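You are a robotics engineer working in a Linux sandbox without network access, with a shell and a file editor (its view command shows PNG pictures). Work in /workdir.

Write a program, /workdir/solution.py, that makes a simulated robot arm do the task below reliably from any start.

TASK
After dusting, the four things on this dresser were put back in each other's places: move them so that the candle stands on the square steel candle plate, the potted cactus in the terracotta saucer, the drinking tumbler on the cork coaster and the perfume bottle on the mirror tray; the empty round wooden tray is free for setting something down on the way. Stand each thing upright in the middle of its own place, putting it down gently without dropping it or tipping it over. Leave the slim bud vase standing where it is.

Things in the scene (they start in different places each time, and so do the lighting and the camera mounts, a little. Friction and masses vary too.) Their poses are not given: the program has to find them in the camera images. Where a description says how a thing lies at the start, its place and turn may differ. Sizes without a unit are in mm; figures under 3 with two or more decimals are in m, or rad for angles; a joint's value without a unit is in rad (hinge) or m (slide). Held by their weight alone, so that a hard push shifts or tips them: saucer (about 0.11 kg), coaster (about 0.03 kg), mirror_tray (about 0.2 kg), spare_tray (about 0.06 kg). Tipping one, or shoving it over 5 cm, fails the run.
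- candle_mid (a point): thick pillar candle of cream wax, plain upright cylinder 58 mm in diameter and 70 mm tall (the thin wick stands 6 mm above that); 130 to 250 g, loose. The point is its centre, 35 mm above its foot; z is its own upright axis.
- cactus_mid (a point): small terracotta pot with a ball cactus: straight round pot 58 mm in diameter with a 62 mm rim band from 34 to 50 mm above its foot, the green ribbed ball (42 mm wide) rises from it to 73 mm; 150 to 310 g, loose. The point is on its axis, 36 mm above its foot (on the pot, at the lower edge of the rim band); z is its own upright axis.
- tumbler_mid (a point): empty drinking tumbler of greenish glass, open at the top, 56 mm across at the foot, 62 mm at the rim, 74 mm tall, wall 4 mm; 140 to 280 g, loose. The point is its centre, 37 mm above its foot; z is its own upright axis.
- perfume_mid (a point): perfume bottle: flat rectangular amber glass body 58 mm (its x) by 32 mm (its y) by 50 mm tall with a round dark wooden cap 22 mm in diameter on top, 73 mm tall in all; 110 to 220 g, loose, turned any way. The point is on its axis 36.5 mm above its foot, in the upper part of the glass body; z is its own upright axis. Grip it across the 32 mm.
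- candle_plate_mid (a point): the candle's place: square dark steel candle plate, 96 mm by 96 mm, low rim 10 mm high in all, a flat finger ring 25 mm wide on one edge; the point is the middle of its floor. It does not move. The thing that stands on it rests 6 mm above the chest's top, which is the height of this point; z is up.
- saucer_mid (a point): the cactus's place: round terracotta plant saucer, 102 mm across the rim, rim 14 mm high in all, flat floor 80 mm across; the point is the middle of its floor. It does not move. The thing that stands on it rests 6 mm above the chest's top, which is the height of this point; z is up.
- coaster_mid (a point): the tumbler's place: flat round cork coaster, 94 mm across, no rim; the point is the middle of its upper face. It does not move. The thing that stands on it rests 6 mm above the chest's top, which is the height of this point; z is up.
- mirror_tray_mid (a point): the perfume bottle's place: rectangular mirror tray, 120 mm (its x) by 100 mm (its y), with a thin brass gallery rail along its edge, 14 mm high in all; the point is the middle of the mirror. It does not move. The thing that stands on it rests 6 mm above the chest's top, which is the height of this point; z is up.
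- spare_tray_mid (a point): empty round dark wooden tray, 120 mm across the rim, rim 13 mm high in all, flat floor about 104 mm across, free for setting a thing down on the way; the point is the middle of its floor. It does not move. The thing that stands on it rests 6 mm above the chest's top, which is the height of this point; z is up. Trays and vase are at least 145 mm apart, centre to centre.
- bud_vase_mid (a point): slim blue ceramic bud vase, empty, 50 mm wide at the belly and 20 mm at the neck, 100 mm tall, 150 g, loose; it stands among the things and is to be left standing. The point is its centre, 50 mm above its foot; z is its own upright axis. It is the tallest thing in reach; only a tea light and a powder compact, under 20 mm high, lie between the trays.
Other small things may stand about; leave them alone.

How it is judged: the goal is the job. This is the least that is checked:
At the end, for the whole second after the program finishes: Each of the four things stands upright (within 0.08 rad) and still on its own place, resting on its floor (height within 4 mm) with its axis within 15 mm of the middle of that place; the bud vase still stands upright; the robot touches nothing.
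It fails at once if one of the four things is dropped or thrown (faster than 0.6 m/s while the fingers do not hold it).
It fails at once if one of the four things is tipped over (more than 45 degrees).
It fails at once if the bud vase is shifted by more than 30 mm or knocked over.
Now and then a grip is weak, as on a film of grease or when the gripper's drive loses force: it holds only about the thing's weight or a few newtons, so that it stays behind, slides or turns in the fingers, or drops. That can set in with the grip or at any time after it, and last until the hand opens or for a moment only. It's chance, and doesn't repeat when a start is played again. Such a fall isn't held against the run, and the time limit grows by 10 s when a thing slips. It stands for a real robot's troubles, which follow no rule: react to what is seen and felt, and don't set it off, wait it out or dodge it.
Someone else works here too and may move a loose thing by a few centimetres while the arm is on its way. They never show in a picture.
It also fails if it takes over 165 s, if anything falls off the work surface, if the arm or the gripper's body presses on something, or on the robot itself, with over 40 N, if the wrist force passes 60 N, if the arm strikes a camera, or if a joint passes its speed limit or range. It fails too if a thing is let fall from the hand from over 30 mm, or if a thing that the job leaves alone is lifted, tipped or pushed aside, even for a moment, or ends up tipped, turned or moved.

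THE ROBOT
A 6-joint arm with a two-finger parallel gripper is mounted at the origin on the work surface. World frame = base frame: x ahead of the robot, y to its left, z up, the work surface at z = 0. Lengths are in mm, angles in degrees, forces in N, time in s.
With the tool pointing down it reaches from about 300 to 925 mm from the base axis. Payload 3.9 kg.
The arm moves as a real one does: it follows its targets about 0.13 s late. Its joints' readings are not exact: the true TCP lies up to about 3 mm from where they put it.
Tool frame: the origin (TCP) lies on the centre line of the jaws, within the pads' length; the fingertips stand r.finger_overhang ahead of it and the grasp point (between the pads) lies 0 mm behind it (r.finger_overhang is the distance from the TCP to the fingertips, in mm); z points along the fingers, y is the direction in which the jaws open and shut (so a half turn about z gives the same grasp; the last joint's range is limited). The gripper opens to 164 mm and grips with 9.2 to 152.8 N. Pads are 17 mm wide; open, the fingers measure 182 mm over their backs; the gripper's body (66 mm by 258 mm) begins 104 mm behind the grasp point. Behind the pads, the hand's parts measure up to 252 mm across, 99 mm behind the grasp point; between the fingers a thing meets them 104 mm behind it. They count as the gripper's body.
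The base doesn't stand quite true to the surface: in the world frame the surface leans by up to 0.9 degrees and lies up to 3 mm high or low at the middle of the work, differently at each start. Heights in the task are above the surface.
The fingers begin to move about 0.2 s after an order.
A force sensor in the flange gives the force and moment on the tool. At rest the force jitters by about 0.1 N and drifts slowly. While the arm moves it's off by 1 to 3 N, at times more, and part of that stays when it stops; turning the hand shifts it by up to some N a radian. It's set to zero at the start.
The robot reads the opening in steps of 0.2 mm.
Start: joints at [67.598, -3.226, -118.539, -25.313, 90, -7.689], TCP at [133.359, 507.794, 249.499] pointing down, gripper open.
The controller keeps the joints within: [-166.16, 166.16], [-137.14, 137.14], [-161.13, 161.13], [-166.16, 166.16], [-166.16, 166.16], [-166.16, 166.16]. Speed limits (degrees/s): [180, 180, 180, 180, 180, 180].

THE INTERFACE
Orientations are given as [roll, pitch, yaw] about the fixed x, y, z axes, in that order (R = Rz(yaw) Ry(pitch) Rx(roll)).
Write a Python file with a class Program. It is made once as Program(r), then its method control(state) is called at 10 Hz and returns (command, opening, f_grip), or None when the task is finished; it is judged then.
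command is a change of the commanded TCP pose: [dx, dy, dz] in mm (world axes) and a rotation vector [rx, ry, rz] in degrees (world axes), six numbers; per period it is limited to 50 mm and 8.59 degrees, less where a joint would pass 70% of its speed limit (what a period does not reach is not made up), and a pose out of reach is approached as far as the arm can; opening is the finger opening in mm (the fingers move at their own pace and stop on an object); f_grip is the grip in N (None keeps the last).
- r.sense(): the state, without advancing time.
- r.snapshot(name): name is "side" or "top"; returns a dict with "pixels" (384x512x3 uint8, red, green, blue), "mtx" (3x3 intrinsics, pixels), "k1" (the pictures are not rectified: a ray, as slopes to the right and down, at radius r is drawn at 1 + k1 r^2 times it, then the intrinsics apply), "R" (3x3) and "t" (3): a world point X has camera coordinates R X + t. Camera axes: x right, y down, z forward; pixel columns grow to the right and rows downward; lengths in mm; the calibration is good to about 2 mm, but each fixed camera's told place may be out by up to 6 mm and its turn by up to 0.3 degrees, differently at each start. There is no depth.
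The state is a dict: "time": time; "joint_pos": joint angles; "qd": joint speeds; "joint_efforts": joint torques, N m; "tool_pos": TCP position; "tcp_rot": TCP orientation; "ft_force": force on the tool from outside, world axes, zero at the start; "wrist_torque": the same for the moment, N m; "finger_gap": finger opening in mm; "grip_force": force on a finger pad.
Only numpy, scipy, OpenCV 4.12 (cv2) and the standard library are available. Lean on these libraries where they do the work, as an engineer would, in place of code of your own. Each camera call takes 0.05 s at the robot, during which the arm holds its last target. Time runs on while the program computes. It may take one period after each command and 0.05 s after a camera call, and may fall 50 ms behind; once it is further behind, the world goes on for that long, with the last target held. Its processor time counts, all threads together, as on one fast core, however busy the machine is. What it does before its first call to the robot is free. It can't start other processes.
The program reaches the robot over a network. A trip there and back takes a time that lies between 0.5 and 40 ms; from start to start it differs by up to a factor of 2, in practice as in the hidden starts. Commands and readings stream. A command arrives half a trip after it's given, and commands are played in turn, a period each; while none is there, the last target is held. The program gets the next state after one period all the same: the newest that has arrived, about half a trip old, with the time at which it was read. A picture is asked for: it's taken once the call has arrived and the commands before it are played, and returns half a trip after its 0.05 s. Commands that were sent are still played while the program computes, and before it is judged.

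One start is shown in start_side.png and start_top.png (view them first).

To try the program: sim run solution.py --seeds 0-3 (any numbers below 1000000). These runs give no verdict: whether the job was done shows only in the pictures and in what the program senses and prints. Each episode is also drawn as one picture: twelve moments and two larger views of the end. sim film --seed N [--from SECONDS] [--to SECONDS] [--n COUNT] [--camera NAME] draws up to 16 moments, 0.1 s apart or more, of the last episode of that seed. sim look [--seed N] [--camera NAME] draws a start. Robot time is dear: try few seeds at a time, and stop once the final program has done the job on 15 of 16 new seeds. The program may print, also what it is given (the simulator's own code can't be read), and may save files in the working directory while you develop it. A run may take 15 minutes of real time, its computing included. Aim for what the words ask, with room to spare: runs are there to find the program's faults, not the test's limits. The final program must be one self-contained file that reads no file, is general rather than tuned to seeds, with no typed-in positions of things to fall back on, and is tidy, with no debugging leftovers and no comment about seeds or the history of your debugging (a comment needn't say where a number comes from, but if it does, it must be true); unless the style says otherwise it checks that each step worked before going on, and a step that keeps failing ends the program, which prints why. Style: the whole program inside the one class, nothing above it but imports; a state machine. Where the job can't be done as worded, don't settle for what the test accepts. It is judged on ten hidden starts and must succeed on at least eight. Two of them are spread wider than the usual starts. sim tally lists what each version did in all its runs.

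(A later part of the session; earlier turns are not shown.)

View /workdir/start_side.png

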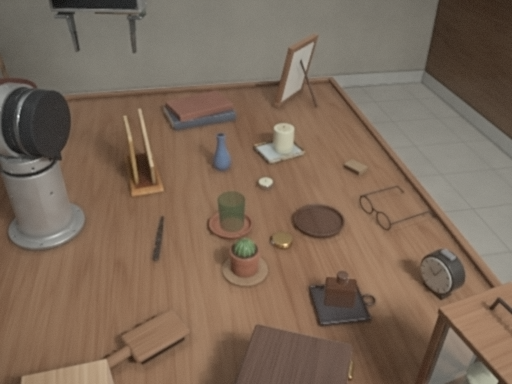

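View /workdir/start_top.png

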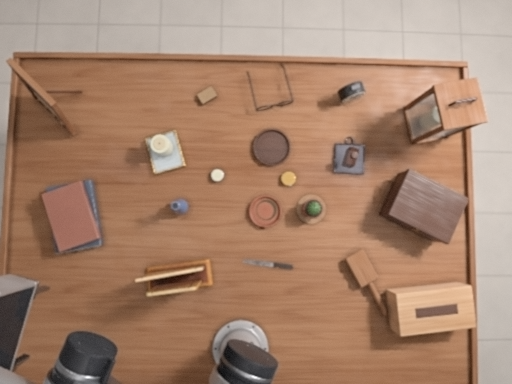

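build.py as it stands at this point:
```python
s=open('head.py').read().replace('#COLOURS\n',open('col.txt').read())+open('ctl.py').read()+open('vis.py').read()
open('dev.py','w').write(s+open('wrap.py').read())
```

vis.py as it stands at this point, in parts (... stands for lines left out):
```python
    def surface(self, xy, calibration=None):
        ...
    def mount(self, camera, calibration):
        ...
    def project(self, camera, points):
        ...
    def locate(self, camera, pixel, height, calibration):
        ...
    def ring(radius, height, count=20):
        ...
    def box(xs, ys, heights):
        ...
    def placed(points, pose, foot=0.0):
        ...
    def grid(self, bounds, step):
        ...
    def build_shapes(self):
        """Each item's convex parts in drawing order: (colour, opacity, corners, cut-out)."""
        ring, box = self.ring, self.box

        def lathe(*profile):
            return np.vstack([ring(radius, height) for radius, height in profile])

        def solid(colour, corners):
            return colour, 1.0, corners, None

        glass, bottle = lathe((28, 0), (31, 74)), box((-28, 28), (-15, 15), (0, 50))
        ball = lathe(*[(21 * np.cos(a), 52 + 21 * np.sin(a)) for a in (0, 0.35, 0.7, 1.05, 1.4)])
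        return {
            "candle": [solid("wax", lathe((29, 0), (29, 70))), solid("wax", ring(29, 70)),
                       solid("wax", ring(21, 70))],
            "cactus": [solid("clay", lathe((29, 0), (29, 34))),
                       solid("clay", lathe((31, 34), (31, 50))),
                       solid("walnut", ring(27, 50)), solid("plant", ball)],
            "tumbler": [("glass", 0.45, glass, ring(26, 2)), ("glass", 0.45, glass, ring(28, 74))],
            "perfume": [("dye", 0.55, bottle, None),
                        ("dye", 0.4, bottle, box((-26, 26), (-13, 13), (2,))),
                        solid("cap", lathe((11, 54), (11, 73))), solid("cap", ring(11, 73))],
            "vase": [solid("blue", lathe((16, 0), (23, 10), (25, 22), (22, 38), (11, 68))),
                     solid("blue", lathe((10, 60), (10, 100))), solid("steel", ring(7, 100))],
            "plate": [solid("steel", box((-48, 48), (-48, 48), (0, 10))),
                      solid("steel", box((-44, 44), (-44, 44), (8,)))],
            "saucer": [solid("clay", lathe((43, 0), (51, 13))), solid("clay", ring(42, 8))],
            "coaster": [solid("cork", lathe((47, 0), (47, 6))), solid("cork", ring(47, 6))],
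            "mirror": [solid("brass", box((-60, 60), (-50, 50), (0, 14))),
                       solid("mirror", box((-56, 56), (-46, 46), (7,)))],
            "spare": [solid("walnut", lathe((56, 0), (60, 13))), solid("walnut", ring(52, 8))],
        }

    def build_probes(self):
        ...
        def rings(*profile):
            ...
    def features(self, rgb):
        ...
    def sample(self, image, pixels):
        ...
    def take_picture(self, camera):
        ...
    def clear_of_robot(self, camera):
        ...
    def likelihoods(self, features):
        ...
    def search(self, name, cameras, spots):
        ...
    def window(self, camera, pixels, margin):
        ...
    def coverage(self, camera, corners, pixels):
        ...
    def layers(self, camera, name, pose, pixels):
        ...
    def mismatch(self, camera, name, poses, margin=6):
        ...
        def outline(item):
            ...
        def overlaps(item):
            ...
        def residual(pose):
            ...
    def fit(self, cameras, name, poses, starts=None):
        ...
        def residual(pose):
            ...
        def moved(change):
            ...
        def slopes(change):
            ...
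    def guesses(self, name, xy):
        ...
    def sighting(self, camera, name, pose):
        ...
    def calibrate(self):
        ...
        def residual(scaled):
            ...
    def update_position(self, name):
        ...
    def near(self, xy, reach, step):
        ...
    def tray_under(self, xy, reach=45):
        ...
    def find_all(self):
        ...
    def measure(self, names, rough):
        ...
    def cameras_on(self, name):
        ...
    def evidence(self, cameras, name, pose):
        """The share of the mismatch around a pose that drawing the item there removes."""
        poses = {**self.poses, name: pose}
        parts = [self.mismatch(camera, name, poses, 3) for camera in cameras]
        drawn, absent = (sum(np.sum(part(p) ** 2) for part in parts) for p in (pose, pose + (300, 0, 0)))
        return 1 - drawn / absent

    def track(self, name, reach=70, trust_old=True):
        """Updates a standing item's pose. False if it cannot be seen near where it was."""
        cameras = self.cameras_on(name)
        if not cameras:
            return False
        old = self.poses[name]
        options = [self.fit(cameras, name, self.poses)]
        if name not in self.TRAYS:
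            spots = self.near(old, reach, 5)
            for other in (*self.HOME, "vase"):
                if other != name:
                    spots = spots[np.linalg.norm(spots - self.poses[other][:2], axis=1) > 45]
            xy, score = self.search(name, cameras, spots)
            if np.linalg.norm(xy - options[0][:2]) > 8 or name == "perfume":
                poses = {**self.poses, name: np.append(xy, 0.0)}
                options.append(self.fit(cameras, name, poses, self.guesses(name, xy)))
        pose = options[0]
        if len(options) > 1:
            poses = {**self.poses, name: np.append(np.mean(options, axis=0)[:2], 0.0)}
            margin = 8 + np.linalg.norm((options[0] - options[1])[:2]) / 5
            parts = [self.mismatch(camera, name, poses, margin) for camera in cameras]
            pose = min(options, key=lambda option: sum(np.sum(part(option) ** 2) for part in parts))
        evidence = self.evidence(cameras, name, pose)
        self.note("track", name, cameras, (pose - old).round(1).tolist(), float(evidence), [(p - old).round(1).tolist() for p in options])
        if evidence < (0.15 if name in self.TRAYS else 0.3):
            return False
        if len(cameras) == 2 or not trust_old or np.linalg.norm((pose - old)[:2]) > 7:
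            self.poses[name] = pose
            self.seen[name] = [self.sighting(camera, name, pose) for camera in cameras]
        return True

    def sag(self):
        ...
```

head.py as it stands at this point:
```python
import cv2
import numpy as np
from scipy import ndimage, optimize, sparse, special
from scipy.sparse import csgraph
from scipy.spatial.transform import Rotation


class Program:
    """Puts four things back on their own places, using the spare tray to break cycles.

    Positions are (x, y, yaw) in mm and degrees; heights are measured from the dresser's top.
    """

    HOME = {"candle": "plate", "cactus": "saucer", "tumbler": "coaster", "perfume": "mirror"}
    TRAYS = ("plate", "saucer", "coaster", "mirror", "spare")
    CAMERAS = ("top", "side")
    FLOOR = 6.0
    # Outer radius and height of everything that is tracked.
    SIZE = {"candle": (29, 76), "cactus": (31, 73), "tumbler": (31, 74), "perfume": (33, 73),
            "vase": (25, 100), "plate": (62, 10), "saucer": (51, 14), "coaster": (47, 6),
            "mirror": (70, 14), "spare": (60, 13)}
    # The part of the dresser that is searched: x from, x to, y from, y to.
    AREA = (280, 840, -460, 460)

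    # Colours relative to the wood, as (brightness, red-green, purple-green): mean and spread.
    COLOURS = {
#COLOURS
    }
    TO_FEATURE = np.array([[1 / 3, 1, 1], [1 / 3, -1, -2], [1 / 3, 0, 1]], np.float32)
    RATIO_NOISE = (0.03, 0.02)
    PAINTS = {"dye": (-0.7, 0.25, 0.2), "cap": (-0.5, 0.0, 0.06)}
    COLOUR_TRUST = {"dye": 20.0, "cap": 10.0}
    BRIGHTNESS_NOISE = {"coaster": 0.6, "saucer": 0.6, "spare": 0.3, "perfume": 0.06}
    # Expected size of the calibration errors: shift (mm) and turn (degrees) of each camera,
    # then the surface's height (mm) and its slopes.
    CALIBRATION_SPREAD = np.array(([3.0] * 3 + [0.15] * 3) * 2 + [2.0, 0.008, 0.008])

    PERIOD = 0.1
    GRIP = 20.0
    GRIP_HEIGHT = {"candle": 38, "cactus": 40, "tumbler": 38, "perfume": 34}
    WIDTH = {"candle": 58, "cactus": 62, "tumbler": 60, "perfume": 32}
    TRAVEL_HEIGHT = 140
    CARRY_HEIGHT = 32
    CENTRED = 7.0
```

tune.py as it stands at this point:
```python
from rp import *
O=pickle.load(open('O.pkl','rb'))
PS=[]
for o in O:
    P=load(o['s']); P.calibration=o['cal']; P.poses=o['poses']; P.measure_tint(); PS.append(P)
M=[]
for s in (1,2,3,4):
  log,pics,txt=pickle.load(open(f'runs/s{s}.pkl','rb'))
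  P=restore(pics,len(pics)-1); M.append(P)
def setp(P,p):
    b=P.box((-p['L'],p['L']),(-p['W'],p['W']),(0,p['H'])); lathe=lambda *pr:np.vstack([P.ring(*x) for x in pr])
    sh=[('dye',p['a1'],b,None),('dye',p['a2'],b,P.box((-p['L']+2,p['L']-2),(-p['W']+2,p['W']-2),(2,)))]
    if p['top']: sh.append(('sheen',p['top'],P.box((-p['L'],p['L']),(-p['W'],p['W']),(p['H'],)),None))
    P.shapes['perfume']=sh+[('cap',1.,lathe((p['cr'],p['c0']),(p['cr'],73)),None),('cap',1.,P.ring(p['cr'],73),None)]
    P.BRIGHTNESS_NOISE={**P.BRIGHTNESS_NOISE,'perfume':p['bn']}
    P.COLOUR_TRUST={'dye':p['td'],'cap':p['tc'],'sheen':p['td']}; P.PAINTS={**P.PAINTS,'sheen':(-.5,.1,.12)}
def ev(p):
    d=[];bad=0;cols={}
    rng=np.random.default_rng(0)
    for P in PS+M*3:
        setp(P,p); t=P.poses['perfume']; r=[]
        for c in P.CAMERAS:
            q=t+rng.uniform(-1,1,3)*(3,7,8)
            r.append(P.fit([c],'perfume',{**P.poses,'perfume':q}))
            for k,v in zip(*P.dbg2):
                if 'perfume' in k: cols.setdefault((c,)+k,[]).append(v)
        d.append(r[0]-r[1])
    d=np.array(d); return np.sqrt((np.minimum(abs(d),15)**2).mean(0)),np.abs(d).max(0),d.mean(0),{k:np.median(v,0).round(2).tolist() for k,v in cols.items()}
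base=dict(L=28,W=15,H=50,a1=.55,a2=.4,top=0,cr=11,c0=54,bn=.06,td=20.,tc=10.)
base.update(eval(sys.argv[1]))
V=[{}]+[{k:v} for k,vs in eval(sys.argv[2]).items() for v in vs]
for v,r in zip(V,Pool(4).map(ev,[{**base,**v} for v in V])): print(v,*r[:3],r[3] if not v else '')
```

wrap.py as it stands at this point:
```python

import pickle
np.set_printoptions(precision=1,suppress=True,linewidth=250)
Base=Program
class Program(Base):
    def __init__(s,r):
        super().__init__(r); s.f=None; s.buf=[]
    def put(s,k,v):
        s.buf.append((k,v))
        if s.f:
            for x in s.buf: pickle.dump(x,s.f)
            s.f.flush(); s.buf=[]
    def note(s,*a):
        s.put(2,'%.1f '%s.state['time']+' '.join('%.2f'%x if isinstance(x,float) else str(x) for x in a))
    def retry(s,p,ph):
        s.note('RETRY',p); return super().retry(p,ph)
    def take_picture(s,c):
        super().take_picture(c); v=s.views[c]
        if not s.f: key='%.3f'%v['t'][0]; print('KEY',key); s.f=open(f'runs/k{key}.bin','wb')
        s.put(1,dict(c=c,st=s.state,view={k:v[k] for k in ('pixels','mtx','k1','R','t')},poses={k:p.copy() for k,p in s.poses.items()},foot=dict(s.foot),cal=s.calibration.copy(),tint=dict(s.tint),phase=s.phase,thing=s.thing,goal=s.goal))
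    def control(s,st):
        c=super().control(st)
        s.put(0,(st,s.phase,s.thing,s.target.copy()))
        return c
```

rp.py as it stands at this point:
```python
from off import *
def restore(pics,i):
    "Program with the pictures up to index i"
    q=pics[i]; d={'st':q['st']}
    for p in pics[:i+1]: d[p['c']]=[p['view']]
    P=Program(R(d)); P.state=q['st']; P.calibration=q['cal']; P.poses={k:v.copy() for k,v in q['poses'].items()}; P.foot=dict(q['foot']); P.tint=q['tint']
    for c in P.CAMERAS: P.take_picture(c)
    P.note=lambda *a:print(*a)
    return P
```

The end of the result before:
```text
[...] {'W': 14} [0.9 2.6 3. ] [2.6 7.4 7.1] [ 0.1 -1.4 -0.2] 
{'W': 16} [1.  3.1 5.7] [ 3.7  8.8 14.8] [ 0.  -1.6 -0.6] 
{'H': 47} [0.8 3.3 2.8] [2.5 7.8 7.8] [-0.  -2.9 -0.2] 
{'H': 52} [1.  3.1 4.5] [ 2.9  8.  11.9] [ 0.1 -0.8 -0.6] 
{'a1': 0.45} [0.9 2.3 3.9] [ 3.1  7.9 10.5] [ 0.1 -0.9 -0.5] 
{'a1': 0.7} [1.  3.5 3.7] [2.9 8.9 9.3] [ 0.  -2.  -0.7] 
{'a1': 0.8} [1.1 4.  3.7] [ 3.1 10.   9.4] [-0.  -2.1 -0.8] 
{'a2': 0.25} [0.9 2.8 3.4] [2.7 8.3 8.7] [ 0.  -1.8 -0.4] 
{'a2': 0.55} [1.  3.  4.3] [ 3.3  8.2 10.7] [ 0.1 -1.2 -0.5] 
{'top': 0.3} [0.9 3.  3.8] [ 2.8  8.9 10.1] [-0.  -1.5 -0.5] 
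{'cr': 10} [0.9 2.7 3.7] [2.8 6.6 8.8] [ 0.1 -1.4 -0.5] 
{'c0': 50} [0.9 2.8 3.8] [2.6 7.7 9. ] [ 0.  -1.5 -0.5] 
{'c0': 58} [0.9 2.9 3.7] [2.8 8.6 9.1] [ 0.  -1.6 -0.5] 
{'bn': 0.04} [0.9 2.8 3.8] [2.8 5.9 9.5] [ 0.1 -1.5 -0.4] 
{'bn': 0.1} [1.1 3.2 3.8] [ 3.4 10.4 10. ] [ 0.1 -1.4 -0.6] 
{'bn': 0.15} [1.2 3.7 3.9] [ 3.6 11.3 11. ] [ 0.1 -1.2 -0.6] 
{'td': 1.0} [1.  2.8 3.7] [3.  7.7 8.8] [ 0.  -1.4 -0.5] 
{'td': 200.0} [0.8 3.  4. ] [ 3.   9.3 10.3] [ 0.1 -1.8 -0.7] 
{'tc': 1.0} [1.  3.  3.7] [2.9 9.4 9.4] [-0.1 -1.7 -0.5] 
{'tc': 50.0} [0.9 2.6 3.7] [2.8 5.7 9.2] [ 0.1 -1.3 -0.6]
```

```bash
cd /workdir; sed -i 's/PAINTS = .*/PAINTS = {"dye": (-0.75, 0.22, 0.17), "cap": (-0.35, 0.0, 0.07)}/' head.py; python3 tune.py "dict(L=27,W=14,a1=.48,cr=10,bn=.05,tc=40.,td=10.)" "dict(L=[26,28],W=[13,15],H=[49,51],a1=[.4,.55],a2=[.3,.5],cr=[9],c0=[50],tc=[15.,150.],bn=[.04,.07])"
```

```text
{} [0.8 1.8 3.7] [ 2.2  4.7 10.6] [ 0.2 -0.9 -0.4] {('top', 'dye', 'perfume', 0): [-0.7, 0.22, 0.16], ('top', 'cap', 'perfume', 2): [-0.32, -0.01, 0.07], ('top', 'cap', 'perfume', 3): [-0.28, -0.02, 0.08], ('side', 'dye', 'perfume', 0): [-0.74, 0.22, 0.12], ('side', 'cap', 'perfume', 2): [-0.38, 0.02, 0.06], ('side', 'cap', 'perfume', 3): [-0.3, -0.0, 0.06]}
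{'L': 26} [0.8 1.6 5.4] [ 2.3  3.5 15.1] [ 0.3 -0.9 -0.8] 
{'L': 28} [0.9 2.1 2.9] [2.8 6.  6.6] [ 0.1 -1.  -0.1] 
{'W': 13} [0.9 1.7 4.9] [ 2.  5. 10.] [ 0.3 -0.8 -0.2] 
{'W': 15} [0.8 1.9 3.8] [ 2.6  5.1 10.3] [ 0.2 -0.9 -0.8] 
{'H': 49} [0.8 2.  3.5] [1.8 4.8 9.5] [ 0.2 -1.4 -0.5] 
{'H': 51} [0.8 1.9 3.9] [ 2.5  5.8 11.4] [ 0.2 -0.4 -0.6] 
{'a1': 0.4} [0.8 1.6 3.8] [ 2.1  4.8 10.7] [ 0.3 -0.6 -0.5] 
{'a1': 0.55} [0.8 2.1 3.6] [ 2.2  4.7 10.4] [ 0.2 -1.1 -0.5] 
{'a2': 0.3} [0.8 1.8 3.9] [ 1.9  4.4 10.5] [ 0.2 -1.  -0.4] 
{'a2': 0.5} [0.8 2.  3.4] [ 2.5  5.1 10.5] [ 0.2 -0.8 -0.5] 
{'cr': 9} [0.8 1.8 3.7] [ 2.2  4.7 10.6] [ 0.2 -1.  -0.5] 
{'c0': 50} [0.8 1.8 3.6] [ 2.1  4.5 10.4] [ 0.2 -0.9 -0.4] 
{'tc': 15.0} [0.8 1.9 3.7] [ 2.   4.6 10.6] [ 0.2 -0.9 -0.4] 
{'tc': 150.0} [0.8 1.8 3.6] [ 2.1  5.  10.6] [ 0.2 -0.9 -0.4] 
{'bn': 0.04} [0.8 2.  3.7] [ 1.8  4.7 10.1] [ 0.2 -1.  -0.5] 
{'bn': 0.07} [0.8 1.8 3.6] [ 2.4  5.  11. ] [ 0.2 -0.8 -0.5]
```

```bash
cd /workdir; python3 - <<'E'
s=open('vis.py').read()
s=s.replace('("dye", 0.55,','("dye", 0.45,').replace('("dye", 0.4, bottle, box((-26, 26), (-13, 13)','("dye", 0.45, bottle, box((-25.5, 25.5), (-12, 12)').replace("box((-28, 28), (-15, 15), (0, 50))","box((-27.5, 27.5), (-14, 14), (0, 50))").replace('lathe((11, 54), (11, 73))), solid("cap", ring(11, 73))','lathe((10, 52), (10, 73))), solid("cap", ring(10, 73))')
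a=s.index('    def track(self'); b=s.index('    def sag(')
s=s[:a]+'''    def best_of(self, cameras, name, options):
        """The pose whose drawing matches best, judged in one window that holds them all."""
        spots = np.array(options)[:, :2]
        poses = {**self.poses, name: np.append(spots.mean(axis=0), 0.0)}
        parts = [self.mismatch(camera, name, poses, 6 + np.ptp(spots, axis=0).max() / 5) for camera in cameras]
        return min(options, key=lambda pose: sum(np.sum(part(pose) ** 2) for part in parts))

    def track(self, name, reach=70, trust_old=True):
        """Updates a standing item's pose. False if it cannot be seen near where it was."""
        cameras = self.cameras_on(name)
        if not cameras:
            return False

        def fit_near(xy):
            return self.fit(cameras, name, {**self.poses, name: np.append(xy[:2], 0.0)}, self.guesses(name, xy))

        old = self.poses[name]
        pose = self.fit(cameras, name, self.poses)
        evidence = first = self.evidence(cameras, name, pose)
        if name not in self.TRAYS and (evidence < 0.45 or np.linalg.norm((pose - old)[:2]) > 7):
            spots = self.near(old, reach, 5)
            for other in (*self.HOME, "vase"):
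                if other != name:
                    spots = spots[np.linalg.norm(spots - self.poses[other][:2], axis=1) > 45]
            options = [pose, fit_near(self.search(name, cameras, spots)[0])]
            if name == "perfume":  # its colour depends on what lies behind it
                sweep = [np.append(xy, old[2]) for xy in self.near(old, 40, 10)]
                options.append(fit_near(self.best_of(cameras, name, sweep)))
            pose = self.best_of(cameras, name, options)
            pose = self.fit(cameras, name, {**self.poses, name: pose})
            evidence = self.evidence(cameras, name, pose)
        self.note("track", name, cameras, (pose - old).round(1).tolist(), float(evidence), float(first))
        if evidence < (0.15 if name in self.TRAYS else 0.3):
            return False
        if len(cameras) == 2 or not trust_old or np.linalg.norm((pose - old)[:2]) > 7:
            self.poses[name] = pose
            self.seen[name] = [self.sighting(camera, name, pose) for camera in cameras]
            if name in self.HOME:
                self.foot[name] = self.floor_at(pose)
        return True

'''+s[b:]
open('vis.py','w').write(s)
s=open('head.py').read()
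s=s.replace('"perfume": 0.06','"perfume": 0.05').replace('"dye": 20.0, "cap": 10.0','"dye": 10.0, "cap": 40.0')
open('head.py','w').write(s)
E
cat > nudge.py <<'E'
from rp import *
def job(s):
  rng=np.random.default_rng(s); out=[]
  log,pics,txt=pickle.load(open(f'runs/s{s}.pkl','rb'))
  for i,q in enumerate(pics):
    if q['c']=='side' and q['phase'] in('approach','check','reach'):
        P=restore(pics,i); P.note=lambda *a:None
        for n in (*P.HOME,'vase'):
            if n!=q['thing'] and rng.random()<.6 or not P.track(n,trust_old=False): continue
            t=P.poses[n].copy(); a=rng.uniform(0,7); P.poses[n]=t+np.r_[rng.uniform(15,50)*np.array([np.cos(a),np.sin(a)]),rng.uniform(-20,20)]
            cams=P.cameras_on(n); d=P.poses[n]-t
            ok=P.track(n); e=np.linalg.norm((P.poses[n]-t)[:2]); out.append((s,q['st']['time'],q['phase'],n,n==q['thing'],cams,ok,round(e,1),d)); P.poses[n]=t
  return out
R_=sum(Pool(4).map(job,map(int,sys.argv[1:])),[])
print(len(R_))
for r in R_:
    if r[7]>5: print(*r)
E
python3 nudge.py 1 2 3 4; time bash go.sh 5-8; grep -h -E "RETRY|RESYNC|touch|RELEASE|FINAL|start" runs/s[5-8].txt
```

```text
127
3 46.0833 approach tumbler False ['top', 'side'] True 6.1 [ 25.9  10.3 -16.6]
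seed 5: stopped at 43.36 s: the program stopped with an error, or used up its computing time (43.36 s, 4.33 s of it while the program computed)
  peaks (forces smoothed over 0.04 s; joint_speed as a share of its limit): {'wrist_N': 8.0, 'joint_speed': 0.35}
  printed:
    Traceback (most recent call last):
      File "/workdir/dev.py", line 909, in control
        c=super().control(st)
      File "/workdir/dev.py", line 83, in control
        return next(self.steps), self.opening, self.GRIP
               ~~~~^^^^^^^^^^^^
      File "/workdir/dev.py", line 179, in phase_carry
        if (yield from self.move([self.at(xy, height) for xy in self.route], 140, alarm=self.slipping)):
            ^^^^^^^^^^^^^^^^^^^^^^^^^^^^^^^^^^^^^^^^^^^^^^^^^^^^^^^^^^^^^^^^^^^^^^^^^^^^^^^^^^^^^^^^^^
      File "/workdir/dev.py", line 390, in move
        if alarm and alarm():
                     ~~~~~^^
      File "/workdir/dev.py", line 431, in slipping
        return self.sag() > self.sag_limit or np.linalg.norm(self.state["ft_force"] - self.empty_force) > 10
               ~~~~~~~~^^
      File "/workdir/dev.py", line 875, in sag
        self.take_picture("side")
        ~~~~~~~~~~~~~~~~~^^^^^^^^
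      File "/workdir/dev.py", line 907, in take_picture
        s.put(1,dict(c=c,st=s.state,view={k:v[k] for k in ('pixels','mtx','k1','R','t')},poses={k:p.copy() for k,p in s.poses.items()},foot=dict(s.foot),cal=s.calibration.copy(),tint=dict(s.tint),phase=s.phase,thing=s.thing,goal=s.goal))
        ~~~~~^^^^^^^^^^^^^^^^^^^^^^^^^^^^^^^^^^^^^^^^^^^^^^^^^^^^^^^^^^^^^^^^^^^^^^^^^^^^^^^^^^^^^^^^^^^^^^^^^^^^^^^^^^^^^^^^^^^^^^^^^^^^^^^^^^^^^^^^^^^^^^^^^^^^^^^^^^^^^^^^^^^^^^^^^^^^^^^^^^^^^^^^^^^^^^^^^^^^^^^^^^^^^^^^^^^^^^^^^^^^^^^^
      File "/workdir/dev.py", line 898, in put
        for x in s.buf: pickle.dump(x,s.f)
                        ~~~~~~~~~~~^^^^^^^
    OSError: [Errno 27] File too large
    KEY -19.533
    17 s: the candle slipped on the way; trying again
    29 s: the tumbler slipped while being lifted; trying again
seed 6: stopped at 48.64 s: the program stopped with an error, or used up its computing time (48.64 s, 4.27 s of it while the program computed)
  peaks (forces smoothed over 0.04 s; joint_speed as a share of its limit): {'wrist_N': 12.1, 'joint_speed': 0.3}
  printed:
    Traceback (most recent call last):
      File "/workdir/dev.py", line 909, in control
        c=super().control(st)
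      File "/workdir/dev.py", line 83, in control
        return next(self.steps), self.opening, self.GRIP
               ~~~~^^^^^^^^^^^^
      File "/workdir/dev.py", line 123, in phase_approach
        self.look()
        ~~~~~~~~~^^
      File "/workdir/dev.py", line 355, in look
        self.take_picture(camera)
        ~~~~~~~~~~~~~~~~~^^^^^^^^
      File "/workdir/dev.py", line 907, in take_picture
        s.put(1,dict(c=c,st=s.state,view={k:v[k] for k in ('pixels','mtx','k1','R','t')},poses={k:p.copy() for k,p in s.poses.items()},foot=dict(s.foot),cal=s.calibration.copy(),tint=dict(s.tint),phase=s.phase,thing=s.thing,goal=s.goal))
        ~~~~~^^^^^^^^^^^^^^^^^^^^^^^^^^^^^^^^^^^^^^^^^^^^^^^^^^^^^^^^^^^^^^^^^^^^^^^^^^^^^^^^^^^^^^^^^^^^^^^^^^^^^^^^^^^^^^^^^^^^^^^^^^^^^^^^^^^^^^^^^^^^^^^^^^^^^^^^^^^^^^^^^^^^^^^^^^^^^^^^^^^^^^^^^^^^^^^^^^^^^^^^^^^^^^^^^^^^^^^^^^^^^^^^
      File "/workdir/dev.py", line 898, in put
        for x in s.buf: pickle.dump(x,s.f)
                        ~~~~~~~~~~~^^^^^^^
    OSError: [Errno 27] File too large
    KEY -39.200
    27 s: the perfume slipped on the way; trying again
    42 s: the perfume slipped on the way; trying again
seed 7: stopped at 43.52 s: the program stopped with an error, or used up its computing time (43.52 s, 4.43 s of it while the program computed)
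  peaks (forces smoothed over 0.04 s; joint_speed as a share of its limit): {'wrist_N': 5.99, 'joint_speed': 0.27}
  printed:
    Traceback (most recent call last):
      File "/workdir/dev.py", line 909, in control
        c=super().control(st)
      File "/workdir/dev.py", line 83, in control
        return next(self.steps), self.opening, self.GRIP
               ~~~~^^^^^^^^^^^^
      File "/workdir/dev.py", line 179, in phase_carry
        if (yield from self.move([self.at(xy, height) for xy in self.route], 140, alarm=self.slipping)):
            ^^^^^^^^^^^^^^^^^^^^^^^^^^^^^^^^^^^^^^^^^^^^^^^^^^^^^^^^^^^^^^^^^^^^^^^^^^^^^^^^^^^^^^^^^^
      File "/workdir/dev.py", line 390, in move
        if alarm and alarm():
                     ~~~~~^^
      File "/workdir/dev.py", line 431, in slipping
        return self.sag() > self.sag_limit or np.linalg.norm(self.state["ft_force"] - self.empty_force) > 10
               ~~~~~~~~^^
      File "/workdir/dev.py", line 875, in sag
        self.take_picture("side")
        ~~~~~~~~~~~~~~~~~^^^^^^^^
      File "/workdir/dev.py", line 907, in take_picture
        s.put(1,dict(c=c,st=s.state,view={k:v[k] for k in ('pixels','mtx','k1','R','t')},poses={k:p.copy() for k,p in s.poses.items()},foot=dict(s.foot),cal=s.calibration.copy(),tint=dict(s.tint),phase=s.phase,thing=s.thing,goal=s.goal))
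        ~~~~~^^^^^^^^^^^^^^^^^^^^^^^^^^^^^^^^^^^^^^^^^^^^^^^^^^^^^^^^^^^^^^^^^^^^^^^^^^^^^^^^^^^^^^^^^^^^^^^^^^^^^^^^^^^^^^^^^^^^^^^^^^^^^^^^^^^^^^^^^^^^^^^^^^^^^^^^^^^^^^^^^^^^^^^^^^^^^^^^^^^^^^^^^^^^^^^^^^^^^^^^^^^^^^^^^^^^^^^^^^^^^^^^
      File "/workdir/dev.py", line 898, in put
        for x in s.buf: pickle.dump(x,s.f)
                        ~~~~~~~~~~~^^^^^^^
    OSError: [Errno 27] File too large
    KEY -20.694
seed 8: stopped at 45.50 s: the program stopped with an error, or used up its computing time (45.5 s, 4.41 s of it while the program computed)
  peaks (forces smoothed over 0.04 s; joint_speed as a share of its limit): {'wrist_N': 10.16, 'joint_speed': 0.35}
  printed:
    Traceback (most recent call last):
      File "/workdir/dev.py", line 909, in control
        c=super().control(st)
      File "/workdir/dev.py", line 83, in control
        return next(self.steps), self.opening, self.GRIP
               ~~~~^^^^^^^^^^^^
      File "/workdir/dev.py", line 169, in phase_lift
        if (yield from self.move([up], 70, alarm=self.slipping)):
            ^^^^^^^^^^^^^^^^^^^^^^^^^^^^^^^^^^^^^^^^^^^^^^^^^^^
      File "/workdir/dev.py", line 390, in move
        if alarm and alarm():
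                     ~~~~~^^
      File "/workdir/dev.py", line 431, in slipping
        return self.sag() > self.sag_limit or np.linalg.norm(self.state["ft_force"] - self.empty_force) > 10
               ~~~~~~~~^^
      File "/workdir/dev.py", line 875, in sag
        self.take_picture("side")
        ~~~~~~~~~~~~~~~~~^^^^^^^^
      File "/workdir/dev.py", line 907, in take_picture
        s.put(1,dict(c=c,st=s.state,view={k:v[k] for k in ('pixels','mtx','k1','R','t')},poses={k:p.copy() for k,p in s.poses.items()},foot=dict(s.foot),cal=s.calibration.copy(),tint=dict(s.tint),phase=s.phase,thing=s.thing,goal=s.goal))
        ~~~~~^^^^^^^^^^^^^^^^^^^^^^^^^^^^^^^^^^^^^^^^^^^^^^^^^^^^^^^^^^^^^^^^^^^^^^^^^^^^^^^^^^^^^^^^^^^^^^^^^^^^^^^^^^^^^^^^^^^^^^^^^^^^^^^^^^^^^^^^^^^^^^^^^^^^^^^^^^^^^^^^^^^^^^^^^^^^^^^^^^^^^^^^^^^^^^^^^^^^^^^^^^^^^^^^^^^^^^^^^^^^^^^^
      File "/workdir/dev.py", line 898, in put
        for x in s.buf: pickle.dump(x,s.f)
                        ~~~~~~~~~~~^^^^^^^
    OSError: [Errno 27] File too large
    KEY -49.991
seed 5 drawn, picture: /workdir/pics/film_70_5.png
seed 6 drawn, picture: /workdir/pics/film_70_6.png
seed 7 drawn, picture: /workdir/pics/film_70_7.png
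seed 8 drawn, picture: /workdir/pics/film_70_8.png
4 run

0.0 PHASE start None None
16.6 RETRY the candle slipped on the way
20.3 touch 1.78 7.35
22.7 RELEASE candle [-1.1  2.7] home [-1.   3.1]
28.5 RETRY the tumbler slipped while being lifted
29.9 touch -7.67 0.44
32.4 RELEASE tumbler [0.3 2.8] home [181.2 432.4]
0.0 PHASE start None None
16.6 touch -0.71 9.44
19.1 RELEASE candle [-0.1  1.5] home [0.2 1.8]
26.6 RETRY the perfume slipped on the way
30.3 touch 0.45 6.13
32.8 RELEASE perfume [-0.6  1.7] home [  99.2 -346.8]
42.0 RETRY the perfume slipped on the way
45.1 touch 1.68 12.69
47.6 RELEASE perfume [-0.   0.4] home [   1.  -149.4]
0.0 PHASE start None None
18.0 touch 1.36 5.33
20.4 RELEASE candle [1.7 3.9] home [1.9 4.2]
31.9 touch 1.23 6.77
34.3 RELEASE tumbler [-2.  3.] home [-1.8  3.3]
0.0 PHASE start None None
17.0 touch 0.74 7.39
19.4 RELEASE candle [ 2.2 -0.5] home [ 2.4 -0.1]
37.4 touch 0.23 9.72
39.8 RELEASE tumbler [-1.  2.] home [-0.7  2.3]

real	1m13.961s
user	0m0.578s
sys	0m0.293s
```

```bash
cd /workdir; python3 - <<'E'
s=open('wrap.py').read()
s=s.replace("        if not s.f: key=","        px=v['pixels']\n        if s.phase in ('lift','carry','lower','rescue','grasp'): px=cv2.imencode('.jpg',px,[cv2.IMWRITE_JPEG_QUALITY,96,cv2.IMWRITE_JPEG_SAMPLING_FACTOR,cv2.IMWRITE_JPEG_SAMPLING_FACTOR_444])[1]\n        if s.f and s.f.tell()>4e7: s.n+=1; s.f=open(s.f.name[:-1]+str(s.n),'wb')\n        if not s.f: s.n=0; key=").replace(".bin'",".bin0'").replace("view={k:v[k] for k in ('pixels','mtx','k1','R','t')}","view={'pixels':px,**{k:v[k] for k in ('mtx','k1','R','t')}},yaw=s.yaw")
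open('wrap.py','w').write(s)
E
cat > go.sh <<'E'
python3 build.py; sim run dev.py --seeds $1 > run.log; python3 - <<'P'
import re,os,pickle,glob
t=open('run.log').read(); print('\n'.join(l[:200] for l in t.split('\n') if 'KEY' not in l))
for s,k in re.findall(r'seed (\d+): .*?KEY (\S+)',t,re.S):
    o=[[],[],[]]
    for n in sorted(glob.glob(f'runs/k{k}.bin*')):
        f=open(n,'rb')
        try:
            while 1: a,v=pickle.load(f); o[a].append(v)
        except Exception: pass
        os.remove(n)
    pickle.dump(o,open(f'runs/s{s}.pkl','wb'))
    open(f'runs/s{s}.txt','w').write('\n'.join(o[2])+'\n')
P
E
sed -i "s/^    P=Program(R(d)); P.state/    for c in P_C:\n        v=d[c][0]\n        if v['pixels'].ndim<3: v['pixels']=cv2.imdecode(v['pixels'],1)\n&/; s/^def restore/P_C=('top','side')\n&/" rp.py
for s in 5 6; do grep -v track runs/s$s.txt | awk '$1>8' | cut -c1-110; done; grep track runs/s[5-8].txt | awk '$(NF-1)<0.55'
```

```text
9.8 PHASE grasp candle spare
10.7 gap 57.72 19.99 [-0.1  0.6  0.5]
10.7 sag -3.00 [ 487. -203.   42.] 19.99 [-0.2  0.6  0.8]
10.7 PHASE lift candle spare
10.7 route 32 36
10.9 sag -3.00 [ 486. -203.   42.] 19.98 [-0.1 -0.  -2.1]
11.0 sag -3.00 [ 485. -202.   45.] 19.98 [-0.7  0.2 -1.6]
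11.2 sag 0.00 [ 486. -203.   51.] 19.98 [ 0.1  0.1 -2.1]
11.4 sag 0.00 [ 486. -203.   58.] 19.98 [-0.4  0.2 -2.6]
11.5 sag 0.00 [ 486. -203.   63.] 19.98 [-0.7  0.3 -2.7]
11.7 sag -3.00 [ 487. -203.   67.] 19.98 [-0.1 -0.2 -2. ]
11.9 sag -3.00 [ 487. -203.   68.] 19.98 [-0.7 -0.1 -2.6]
11.9 PHASE carry candle spare
12.1 sag -3.00 [ 486. -203.   68.] 19.98 [ 0.2 -0.3 -2.3]
12.3 sag -3.00 [ 483. -200.   68.] 19.98 [-0.3 -0.3 -2.2]
12.4 sag -3.00 [ 476. -195.   68.] 19.98 [-0.3 -0.  -2.1]
12.6 sag -3.00 [ 465. -188.   68.] 19.98 [-0.4 -0.1 -1.3]
12.8 sag -3.00 [ 453. -180.   68.] 19.98 [-0.7  0.5 -1.9]
12.9 sag -3.00 [ 440. -175.   68.] 19.98 [-1.2  0.1 -1.9]
13.1 sag 0.00 [ 427. -170.   68.] 19.98 [-0.7  0.5 -1.8]
13.2 sag 0.00 [ 415. -164.   68.] 19.98 [-0.4  0.2 -2.1]
13.4 sag 0.00 [ 403. -156.   68.] 19.98 [-1.   0.6 -1.5]
13.6 sag 0.00 [ 393. -147.   68.] 19.98 [-0.7  0.4 -0.9]
13.7 sag 0.00 [ 384. -135.   68.] 19.98 [-0.3  0.7 -2. ]
13.9 sag 3.00 [ 377. -123.   68.] 19.98 [-0.5  1.  -1.8]
14.1 sag 0.00 [ 373. -110.   68.] 19.98 [ 0.1  0.2 -2.3]
14.2 sag 3.00 [371. -97.  68.] 19.98 [ 0.4  1.  -1.5]
14.4 sag 3.00 [369. -83.  68.] 19.98 [ 0.   0.6 -2.1]
14.5 sag 3.00 [367. -68.  68.] 19.98 [-0.7  1.3 -1.7]
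14.7 sag 3.00 [366. -54.  68.] 19.98 [-0.1  0.8 -2.1]
14.9 sag 3.00 [366. -40.  68.] 19.98 [ 0.1  0.9 -1.5]
15.0 sag 3.00 [367. -27.  68.] 19.98 [-0.1  1.4 -1.8]
15.2 sag 3.00 [371. -14.  69.] 19.98 [-0.7  1.2 -1.8]
15.3 sag 3.00 [378.  -2.  69.] 19.98 [ 0.8  1.  -3.1]
15.5 sag 3.00 [387.  10.  69.] 19.98 [ 0.5  0.8 -3.1]
15.7 sag 3.00 [396.  20.  69.] 19.98 [ 0.4 -0.  -2.1]
15.8 sag 3.00 [405.  30.  69.] 19.98 [ 0.5  0.2 -2.1]
16.0 sag 3.00 [413.  41.  69.] 19.98 [-0.1  0.2 -2.4]
16.1 sag 3.00 [420.  53.  70.] 19.98 [ 0.1 -0.3 -1.9]
16.3 sag 3.00 [424.  67.  70.] 19.98 [ 0.2  0.6 -2.1]
16.5 sag 6.00 [427.  81.  70.] 19.98 [ 0.6  0.6 -1.8]
16.6 RETRY the candle slipped on the way
16.6 PHASE rescue candle spare
16.6 sag 0.00 [428.  85.  70.] 19.98 [ 0.1  0.7 -1.5]
17.0 sag 0.00 [427.  81.  70.] 19.98 [-0.4  0.  -1.8]
17.2 sag 0.00 [427.  81.  70.] 19.98 [-0.2 -0.1 -1.3]
17.3 sag 3.00 [428.  85.  70.] 19.98 [-0.4  0.3 -1.8]
17.5 sag 3.00 [431.  90.  71.] 19.98 [-0.4  0.3 -2.2]
17.6 sag 3.00 [433.  97.  71.] 19.98 [-0.8  0.  -2.5]
17.8 sag 3.00 [435. 103.  71.] 19.98 [-0.8  0.3 -2.7]
18.0 sag 3.00 [438. 110.  71.] 19.98 [-0.2  0.3 -2.8]
18.1 sag 3.00 [440. 116.  71.] 19.98 [-0.3  0.1 -2.1]
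18.3 sag 0.00 [442. 119.  71.] 19.98 [-0.5 -0.1 -2.1]
18.3 PHASE lower candle spare
18.5 sag 0.00 [442. 120.  71.] 19.98 [-0.2  0.1 -2.2]
20.3 touch 1.78 7.35
22.3 PHASE check candle spare
22.7 RELEASE candle [-1.1  2.7] home [-1.   3.1]
22.7 PHASE choose candle spare
22.7 PHASE approach tumbler coaster
24.6 PHASE reach tumbler coaster
27.5 PHASE grasp tumbler coaster
28.3 gap 59.24 19.83 [0.3 0.3 0.1]
28.3 sag 0.00 [665. 227.  48.] 10.56 [ 0.1 -0.1 -0.5]
28.3 PHASE lift tumbler coaster
28.3 route 32 60
28.5 RETRY the tumbler slipped while being lifted
28.5 PHASE lower tumbler coaster
28.7 sag 0.00 [665. 227.  48.] 7.55 [0.2 0.1 0.6]
29.9 touch -7.67 0.44
32.0 PHASE check tumbler coaster
32.4 RELEASE tumbler [0.3 2.8] home [181.2 432.4]
32.4 PHASE choose tumbler coaster
32.4 PHASE approach tumbler coaster
33.4 PHASE reach tumbler coaster
36.2 PHASE grasp tumbler coaster
37.0 gap 59.02 20.00 [-0.1 -0.5  0.5]
37.1 sag 0.00 [665. 230.  48.] 20.00 [-0.  -0.3  0.4]
37.1 PHASE lift tumbler coaster
37.1 route 32 60
37.2 sag 0.00 [665. 230.  48.] 20.00 [-0.  -0.3 -0.3]
37.4 sag 3.00 [664. 230.  50.] 20.00 [-0.5 -0.5 -1.5]
37.5 sag 3.00 [665. 230.  56.] 20.00 [-0.2 -0.8 -1.5]
37.7 sag 3.00 [665. 230.  63.] 20.00 [-0.5 -0.2 -2. ]
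37.9 sag 3.00 [665. 230.  69.] 20.00 [-0.3 -0.2 -1.6]
38.0 sag 0.00 [665. 230.  73.] 20.00 [-0.2  0.1 -1.7]
38.2 sag 0.00 [665. 230.  74.] 20.00 [-0.4 -0.  -1.5]
38.2 PHASE carry tumbler coaster
38.4 sag 0.00 [665. 230.  74.] 20.00 [ 0.1 -0.  -1.7]
38.5 sag 0.00 [662. 228.  74.] 20.00 [-0.3 -0.1 -1.5]
38.7 sag 0.00 [656. 221.  74.] 20.00 [-1.3 -0.3 -1.2]
38.8 sag -3.00 [646. 211.  74.] 20.00 [-1.5 -1.  -1.1]
39.0 sag 0.00 [636. 202.  73.] 20.00 [-1.3 -1.4 -1.3]
39.2 sag 0.00 [626. 193.  73.] 20.00 [-0.9 -1.2 -1. ]
39.3 sag 0.00 [615. 186.  73.] 20.00 [-1.  -0.9 -0.7]
39.5 sag 0.00 [602. 181.  73.] 20.00 [-1.4 -0.7 -1. ]
39.6 sag 0.00 [588. 176.  73.] 20.00 [-1.3 -0.6 -0.9]
39.8 sag 0.00 [575. 171.  73.] 20.00 [-1.4 -0.4 -1.4]
40.0 sag 0.00 [564. 164.  72.] 20.00 [-0.8 -0.8 -0.7]
40.1 sag 0.00 [555. 154.  72.] 20.00 [-0.4 -0.4 -1.4]
40.3 sag 0.00 [548. 143.  72.] 20.00 [-0.4 -0.8 -1.3]
40.5 sag 0.00 [546. 128.  72.] 20.00 [-0.9 -1.2 -1.7]
40.6 sag 0.00 [545. 114.  72.] 20.00 [-0.7 -1.  -1.2]
40.8 sag 0.00 [544. 102.  72.] 20.00 [-0.  -1.5 -1.2]
40.9 sag 0.00 [540.  88.  72.] 20.00 [-0.2 -1.6 -0.8]
41.1 sag 0.00 [535.  75.  71.] 20.00 [-1.2 -0.7 -0.5]
41.2 sag 0.00 [529.  63.  71.] 20.00 [-0.3 -0.6 -1.7]
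41.4 sag 0.00 [520.  52.  71.] 20.00 [-1.2 -0.7 -0.9]
41.6 sag 0.00 [509.  42.  71.] 20.00 [-1.  -1.3 -1.5]
41.7 sag 0.00 [498.  36.  71.] 20.00 [-0.8 -0.5 -0.8]
41.9 sag 3.00 [485.  32.  71.] 20.00 [-0.8 -0.1 -1.2]
42.1 sag 0.00 [472.  29.  70.] 20.00 [-1.  -0.3 -1.2]
42.2 sag 0.00 [457.  27.  70.] 20.00 [-1.6 -0.6 -0.8]
42.4 sag 0.00 [443.  25.  70.] 20.00 [-0.8 -0.5 -1.7]
42.5 sag 0.00 [431.  23.  70.] 20.00 [-1.1  0.2 -1.2]
42.7 sag 3.00 [417.  20.  70.] 20.00 [-0.8 -0.4 -1.2]
42.9 sag 3.00 [404.  16.  70.] 20.00 [-1.1 -0.7 -2. ]
43.0 sag 0.00 [392.   9.  70.] 20.00 [-0.6 -0.8 -1. ]
43.2 sag 0.00 [382.  -1.  69.] 20.00 [-0.8 -1.  -1.6]
9.1 PHASE grasp candle spare
10.0 gap 57.72 19.99 [-0.1 -0.3  0.7]
10.1 sag -3.00 [454.  19.  45.] 19.99 [-0.3 -0.6  0.6]
10.1 PHASE lift candle spare
10.1 route 32 19
10.2 sag -3.00 [454.  19.  46.] 19.99 [ 0.1 -0.2 -1. ]
10.4 sag 0.00 [453.  19.  48.] 19.99 [-0.7 -0.2 -1.8]
10.5 sag -3.00 [454.  19.  54.] 19.99 [ 0.   0.3 -1.6]
10.7 sag -3.00 [454.  19.  61.] 19.99 [-0.5 -0.3 -1.3]
10.9 sag 0.00 [454.  19.  67.] 19.99 [-0.3  0.1 -1.3]
11.0 sag -3.00 [454.  19.  70.] 19.99 [-0.8  0.1 -1.3]
11.3 sag -3.00 [454.  19.  71.] 19.99 [-0.1 -0.3 -1.7]
11.3 PHASE carry candle spare
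11.4 sag -3.00 [455.  19.  72.] 19.99 [-0.2 -0.2 -1.7]
11.6 sag -6.00 [458.  16.  72.] 19.99 [-0.   0.3 -1.6]
11.8 sag -6.00 [464.  11.  72.] 19.99 [ 0.8 -0.  -1.6]
11.9 sag -6.00 [473.   2.  71.] 19.99 [ 0.8 -1.  -1.7]
12.1 sag -6.00 [483.  -7.  71.] 19.99 [-0.5 -0.6 -1.4]
12.2 sag 0.00 [492. -17.  71.] 19.99 [ 0.4 -1.  -1.8]
12.4 sag -6.00 [502. -27.  71.] 19.99 [ 0.1 -0.4 -1.5]
12.6 sag -6.00 [511. -36.  71.] 19.99 [ 0.  -0.1 -1.9]
12.7 sag -6.00 [521. -46.  71.] 19.99 [-0.3 -1.  -1.8]
12.9 sag -6.00 [529. -56.  71.] 19.99 [-0.1 -0.2 -1.5]
13.1 sag -6.00 [536. -68.  71.] 19.99 [ 0.7 -1.3 -2.6]
13.2 sag -6.00 [540. -81.  71.] 19.99 [ 0.4 -0.4 -1.6]
13.4 sag -6.00 [542. -94.  71.] 19.99 [-0.3 -0.6 -2.1]
13.5 sag -6.00 [ 544. -107.   71.] 19.99 [-0.2 -0.6 -2. ]
13.7 sag -6.00 [ 546. -121.   71.] 19.99 [-0.2 -1.  -2.1]
13.8 sag -6.00 [ 549. -134.   71.] 19.99 [ 0.5 -1.  -1.7]
14.0 sag -6.00 [ 552. -147.   71.] 19.99 [-0.2 -0.8 -1.9]
14.2 sag -6.00 [ 555. -160.   71.] 19.99 [ 0.3 -0.6 -1.4]
14.3 sag -3.00 [ 556. -169.   71.] 19.99 [-0.1  0.1 -1.8]
14.5 sag -3.00 [ 556. -174.   71.] 19.99 [-0.3 -0.3 -1.5]
14.5 PHASE lower candle spare
14.7 sag -3.00 [ 556. -175.   71.] 19.99 [-0.6  0.  -1.4]
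16.6 touch -0.71 9.44
18.7 PHASE check candle spare
19.1 RELEASE candle [-0.1  1.5] home [0.2 1.8]
19.1 PHASE choose candle spare
19.1 PHASE approach perfume mirror
20.8 PHASE reach perfume mirror
23.6 PHASE grasp perfume mirror
24.4 gap 31.90 19.92 [-0.   0.1  0.7]
24.4 sag -3.00 [ 551. -329.   42.] 19.92 [-0.2 -0.1  0.5]
24.4 PHASE lift perfume mirror
24.4 route 32 35
24.6 sag -3.00 [ 550. -329.   42.] 19.91 [ 0.5 -0.3 -2.3]
24.8 sag -3.00 [ 550. -328.   44.] 19.91 [-0.1  0.9 -3.1]
24.9 sag 0.00 [ 550. -329.   50.] 19.91 [ 0.6  0.5 -2.7]
25.1 sag 0.00 [ 550. -329.   57.] 19.91 [ 0.5  1.1 -2.6]
25.2 sag 0.00 [ 550. -329.   63.] 19.91 [-0.2  0.9 -2.7]
25.4 sag 0.00 [ 551. -329.   66.] 19.91 [ 0.7  0.7 -2.7]
25.6 sag -3.00 [ 551. -329.   68.] 19.91 [ 0.6  0.7 -3.3]
25.6 PHASE carry perfume mirror
25.8 sag -3.00 [ 550. -329.   68.] 19.91 [ 0.9  0.5 -3. ]
26.0 sag -3.00 [ 547. -327.   68.] 19.91 [ 0.  -0.2 -2.6]
26.1 sag 0.00 [ 540. -320.   68.] 19.91 [-0.4  0.7 -2.6]
26.3 sag 0.00 [ 532. -311.   68.] 19.91 [ 0.   0.4 -2.4]
26.5 sag 9.00 [ 522. -301.   68.] 19.91 [-0.7  1.2 -2.9]
26.6 RETRY the perfume slipped on the way
26.6 PHASE rescue perfume mirror
26.6 sag 6.00 [ 519. -298.   68.] 19.91 [-0.7  0.7 -2.8]
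27.0 sag 3.00 [ 522. -300.   68.] 19.91 [ 0.2  0.4 -2.7]
27.1 sag 3.00 [ 522. -301.   68.] 19.91 [ 0.4  0.4 -2.7]
27.3 sag 3.00 [ 525. -303.   68.] 19.91 [ 0.3  0.3 -2.2]
27.5 sag -3.00 [ 529. -307.   68.] 19.91 [ 0.2  0.6 -3. ]
27.6 sag -3.00 [ 533. -312.   68.] 19.91 [ 0.8  0.  -3. ]
27.8 sag -3.00 [ 538. -317.   68.] 19.91 [ 0.2  0.  -2.7]
27.9 sag -3.00 [ 543. -322.   68.] 19.91 [ 0.6 -0.2 -3. ]
28.1 sag -3.00 [ 547. -326.   68.] 19.91 [ 0.6  0.6 -2.6]
28.3 sag -3.00 [ 550. -328.   68.] 19.91 [ 0.3  1.1 -2.9]
28.3 PHASE lower perfume mirror
28.5 sag -3.00 [ 551. -329.   68.] 19.91 [ 0.2  1.  -2.9]
30.3 touch 0.45 6.13
32.4 PHASE check perfume mirror
32.8 RELEASE perfume [-0.6  1.7] home [  99.2 -346.8]
32.8 PHASE choose perfume mirror
32.8 PHASE approach perfume mirror
33.9 PHASE reach perfume mirror
36.8 PHASE grasp perfume mirror
37.6 gap 32.33 19.59 [-0.1 -0.1  0.5]
37.6 sag -3.00 [ 549. -329.   42.] 19.59 [ 0.1 -0.3  0.4]
37.6 PHASE lift perfume mirror
37.6 route 32 35
37.8 sag -3.00 [ 549. -329.   42.] 19.59 [ 0.2 -0.4 -1.9]
38.0 sag 0.00 [ 548. -328.   44.] 19.59 [-0.6  0.1 -2.5]
38.1 sag 0.00 [ 548. -328.   50.] 19.59 [-0.9  0.8 -2.9]
38.3 sag 3.00 [ 549. -328.   58.] 19.59 [-0.6 -0.1 -2. ]
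38.5 sag 0.00 [ 549. -329.   63.] 19.59 [-0.4  0.1 -2.3]
38.6 sag 0.00 [ 549. -329.   67.] 19.59 [-0.5 -0.3 -2.4]
38.9 sag 0.00 [ 549. -329.   68.] 19.59 [-0.4 -0.1 -2.8]
38.9 PHASE carry perfume mirror
39.0 sag 0.00 [ 549. -329.   69.] 19.59 [-0.3 -0.1 -2.3]
39.2 sag 0.00 [ 546. -326.   68.] 19.59 [-0.6 -0.3 -2.1]
39.4 sag 0.00 [ 539. -320.   68.] 19.59 [-0.1 -0.2 -2.1]
39.5 sag 3.00 [ 530. -310.   68.] 19.59 [-0.9  0.5 -1.7]
39.7 sag 3.00 [ 521. -301.   68.] 19.59 [-0.6  0.2 -2.5]
39.8 sag 3.00 [ 511. -291.   68.] 19.59 [-1.1  0.5 -1.7]
40.0 sag 0.00 [ 502. -281.   68.] 19.59 [-0.3 -0.1 -1.8]
40.2 sag 3.00 [ 492. -271.   68.] 19.59 [-1.4  0.5 -1.7]
40.3 sag 3.00 [ 484. -261.   68.] 19.59 [-1.  -0.1 -2.1]
40.5 sag 3.00 [ 476. -250.   68.] 19.59 [-1.  -0.4 -1.7]
40.6 sag 3.00 [ 469. -238.   68.] 19.59 [ 0.1  0.4 -2.3]
40.8 sag 3.00 [ 463. -226.   68.] 19.59 [-0.3  0.3 -2. ]
41.0 sag 3.00 [ 457. -214.   68.] 19.59 [ 0.3  0.2 -1.8]
41.1 sag 3.00 [ 453. -201.   68.] 19.59 [-0.2  0.5 -2.7]
41.3 sag 3.00 [ 451. -187.   68.] 19.59 [-0.6  0.7 -2.3]
41.4 sag 3.00 [ 450. -174.   68.] 19.59 [ 0.1  0.3 -2. ]
41.6 sag 3.00 [ 450. -160.   68.] 19.59 [ 0.1  1.8 -2.1]
41.8 sag 3.00 [ 450. -147.   68.] 19.59 [ 0.   1.1 -1.7]
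41.9 sag 6.00 [ 450. -132.   68.] 19.59 [-0.8  1.3 -2.3]
42.0 RETRY the perfume slipped on the way
42.0 PHASE rescue perfume mirror
42.1 sag 0.00 [ 450. -128.   68.] 19.59 [-1.1  0.5 -2.7]
42.5 sag 0.00 [ 450. -132.   69.] 19.59 [-0.3 -0.2 -2.3]
42.6 sag 0.00 [ 450. -132.   68.] 19.59 [-0.1 -0.2 -2.5]
42.8 sag 0.00 [ 450. -132.   68.] 19.59 [-0.  -0.1 -2.4]
42.9 sag 0.00 [ 450. -132.   68.] 19.59 [-0.2 -0.2 -2.2]
42.9 PHASE lower perfume mirror
43.1 sag 0.00 [ 450. -132.   68.] 19.59 [ 0.  -0.2 -2.4]
45.1 touch 1.68 12.69
47.2 PHASE check perfume mirror
47.6 RELEASE perfume [-0.   0.4] home [   1.  -149.4]
47.6 PHASE choose perfume mirror
47.6 PHASE approach perfume mirror
runs/s5.txt:7.0 track perfume ['side'] [0.1, 1.1, -0.8] 0.53 0.53
runs/s6.txt:6.3 track perfume ['top', 'side'] [-0.6, 0.3, -1.4] 0.49 0.49
runs/s6.txt:9.1 track candle ['side'] [1.1, -2.8, 0.0] 0.40 0.40
runs/s6.txt:20.8 track perfume ['side'] [0.1, 0.8, 1.7] 0.48 0.48
runs/s6.txt:21.9 track perfume ['side'] [0.1, 0.9, 1.9] 0.51 0.51
runs/s6.txt:32.8 track perfume ['side'] [-0.6, 1.7, 2.4] 0.49 0.49
runs/s6.txt:33.9 track perfume ['side'] [0.0, 0.0, 0.0] 0.50 0.50
runs/s6.txt:35.1 track perfume ['side'] [0.2, 0.2, 0.4] 0.53 0.53
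runs/s7.txt:36.2 track tumbler ['top'] [-1.2, -4.0, 0.0] 0.53 0.53
runs/s8.txt:7.1 track tumbler ['top', 'side'] [0.2, -0.1, 0.0] 0.53 0.53
runs/s8.txt:7.1 track perfume ['top'] [-34.4, 45.8, -7.6] -0.05 0.16
runs/s8.txt:22.0 track tumbler ['side'] [0.0, -0.0, 0.0] 0.50 0.50
runs/s8.txt:22.0 track perfume ['top', 'side'] [-0.3, -0.7, -0.3] 0.48 0.48
runs/s8.txt:23.3 track tumbler ['side'] [0.0, -0.0, 0.0] 0.50 0.50
runs/s8.txt:24.9 track tumbler ['side'] [0.3, -0.3, 0.0] 0.51 0.51
runs/s8.txt:41.4 track perfume ['top'] [0.4, -1.0, 0.2] 0.54 0.54
```

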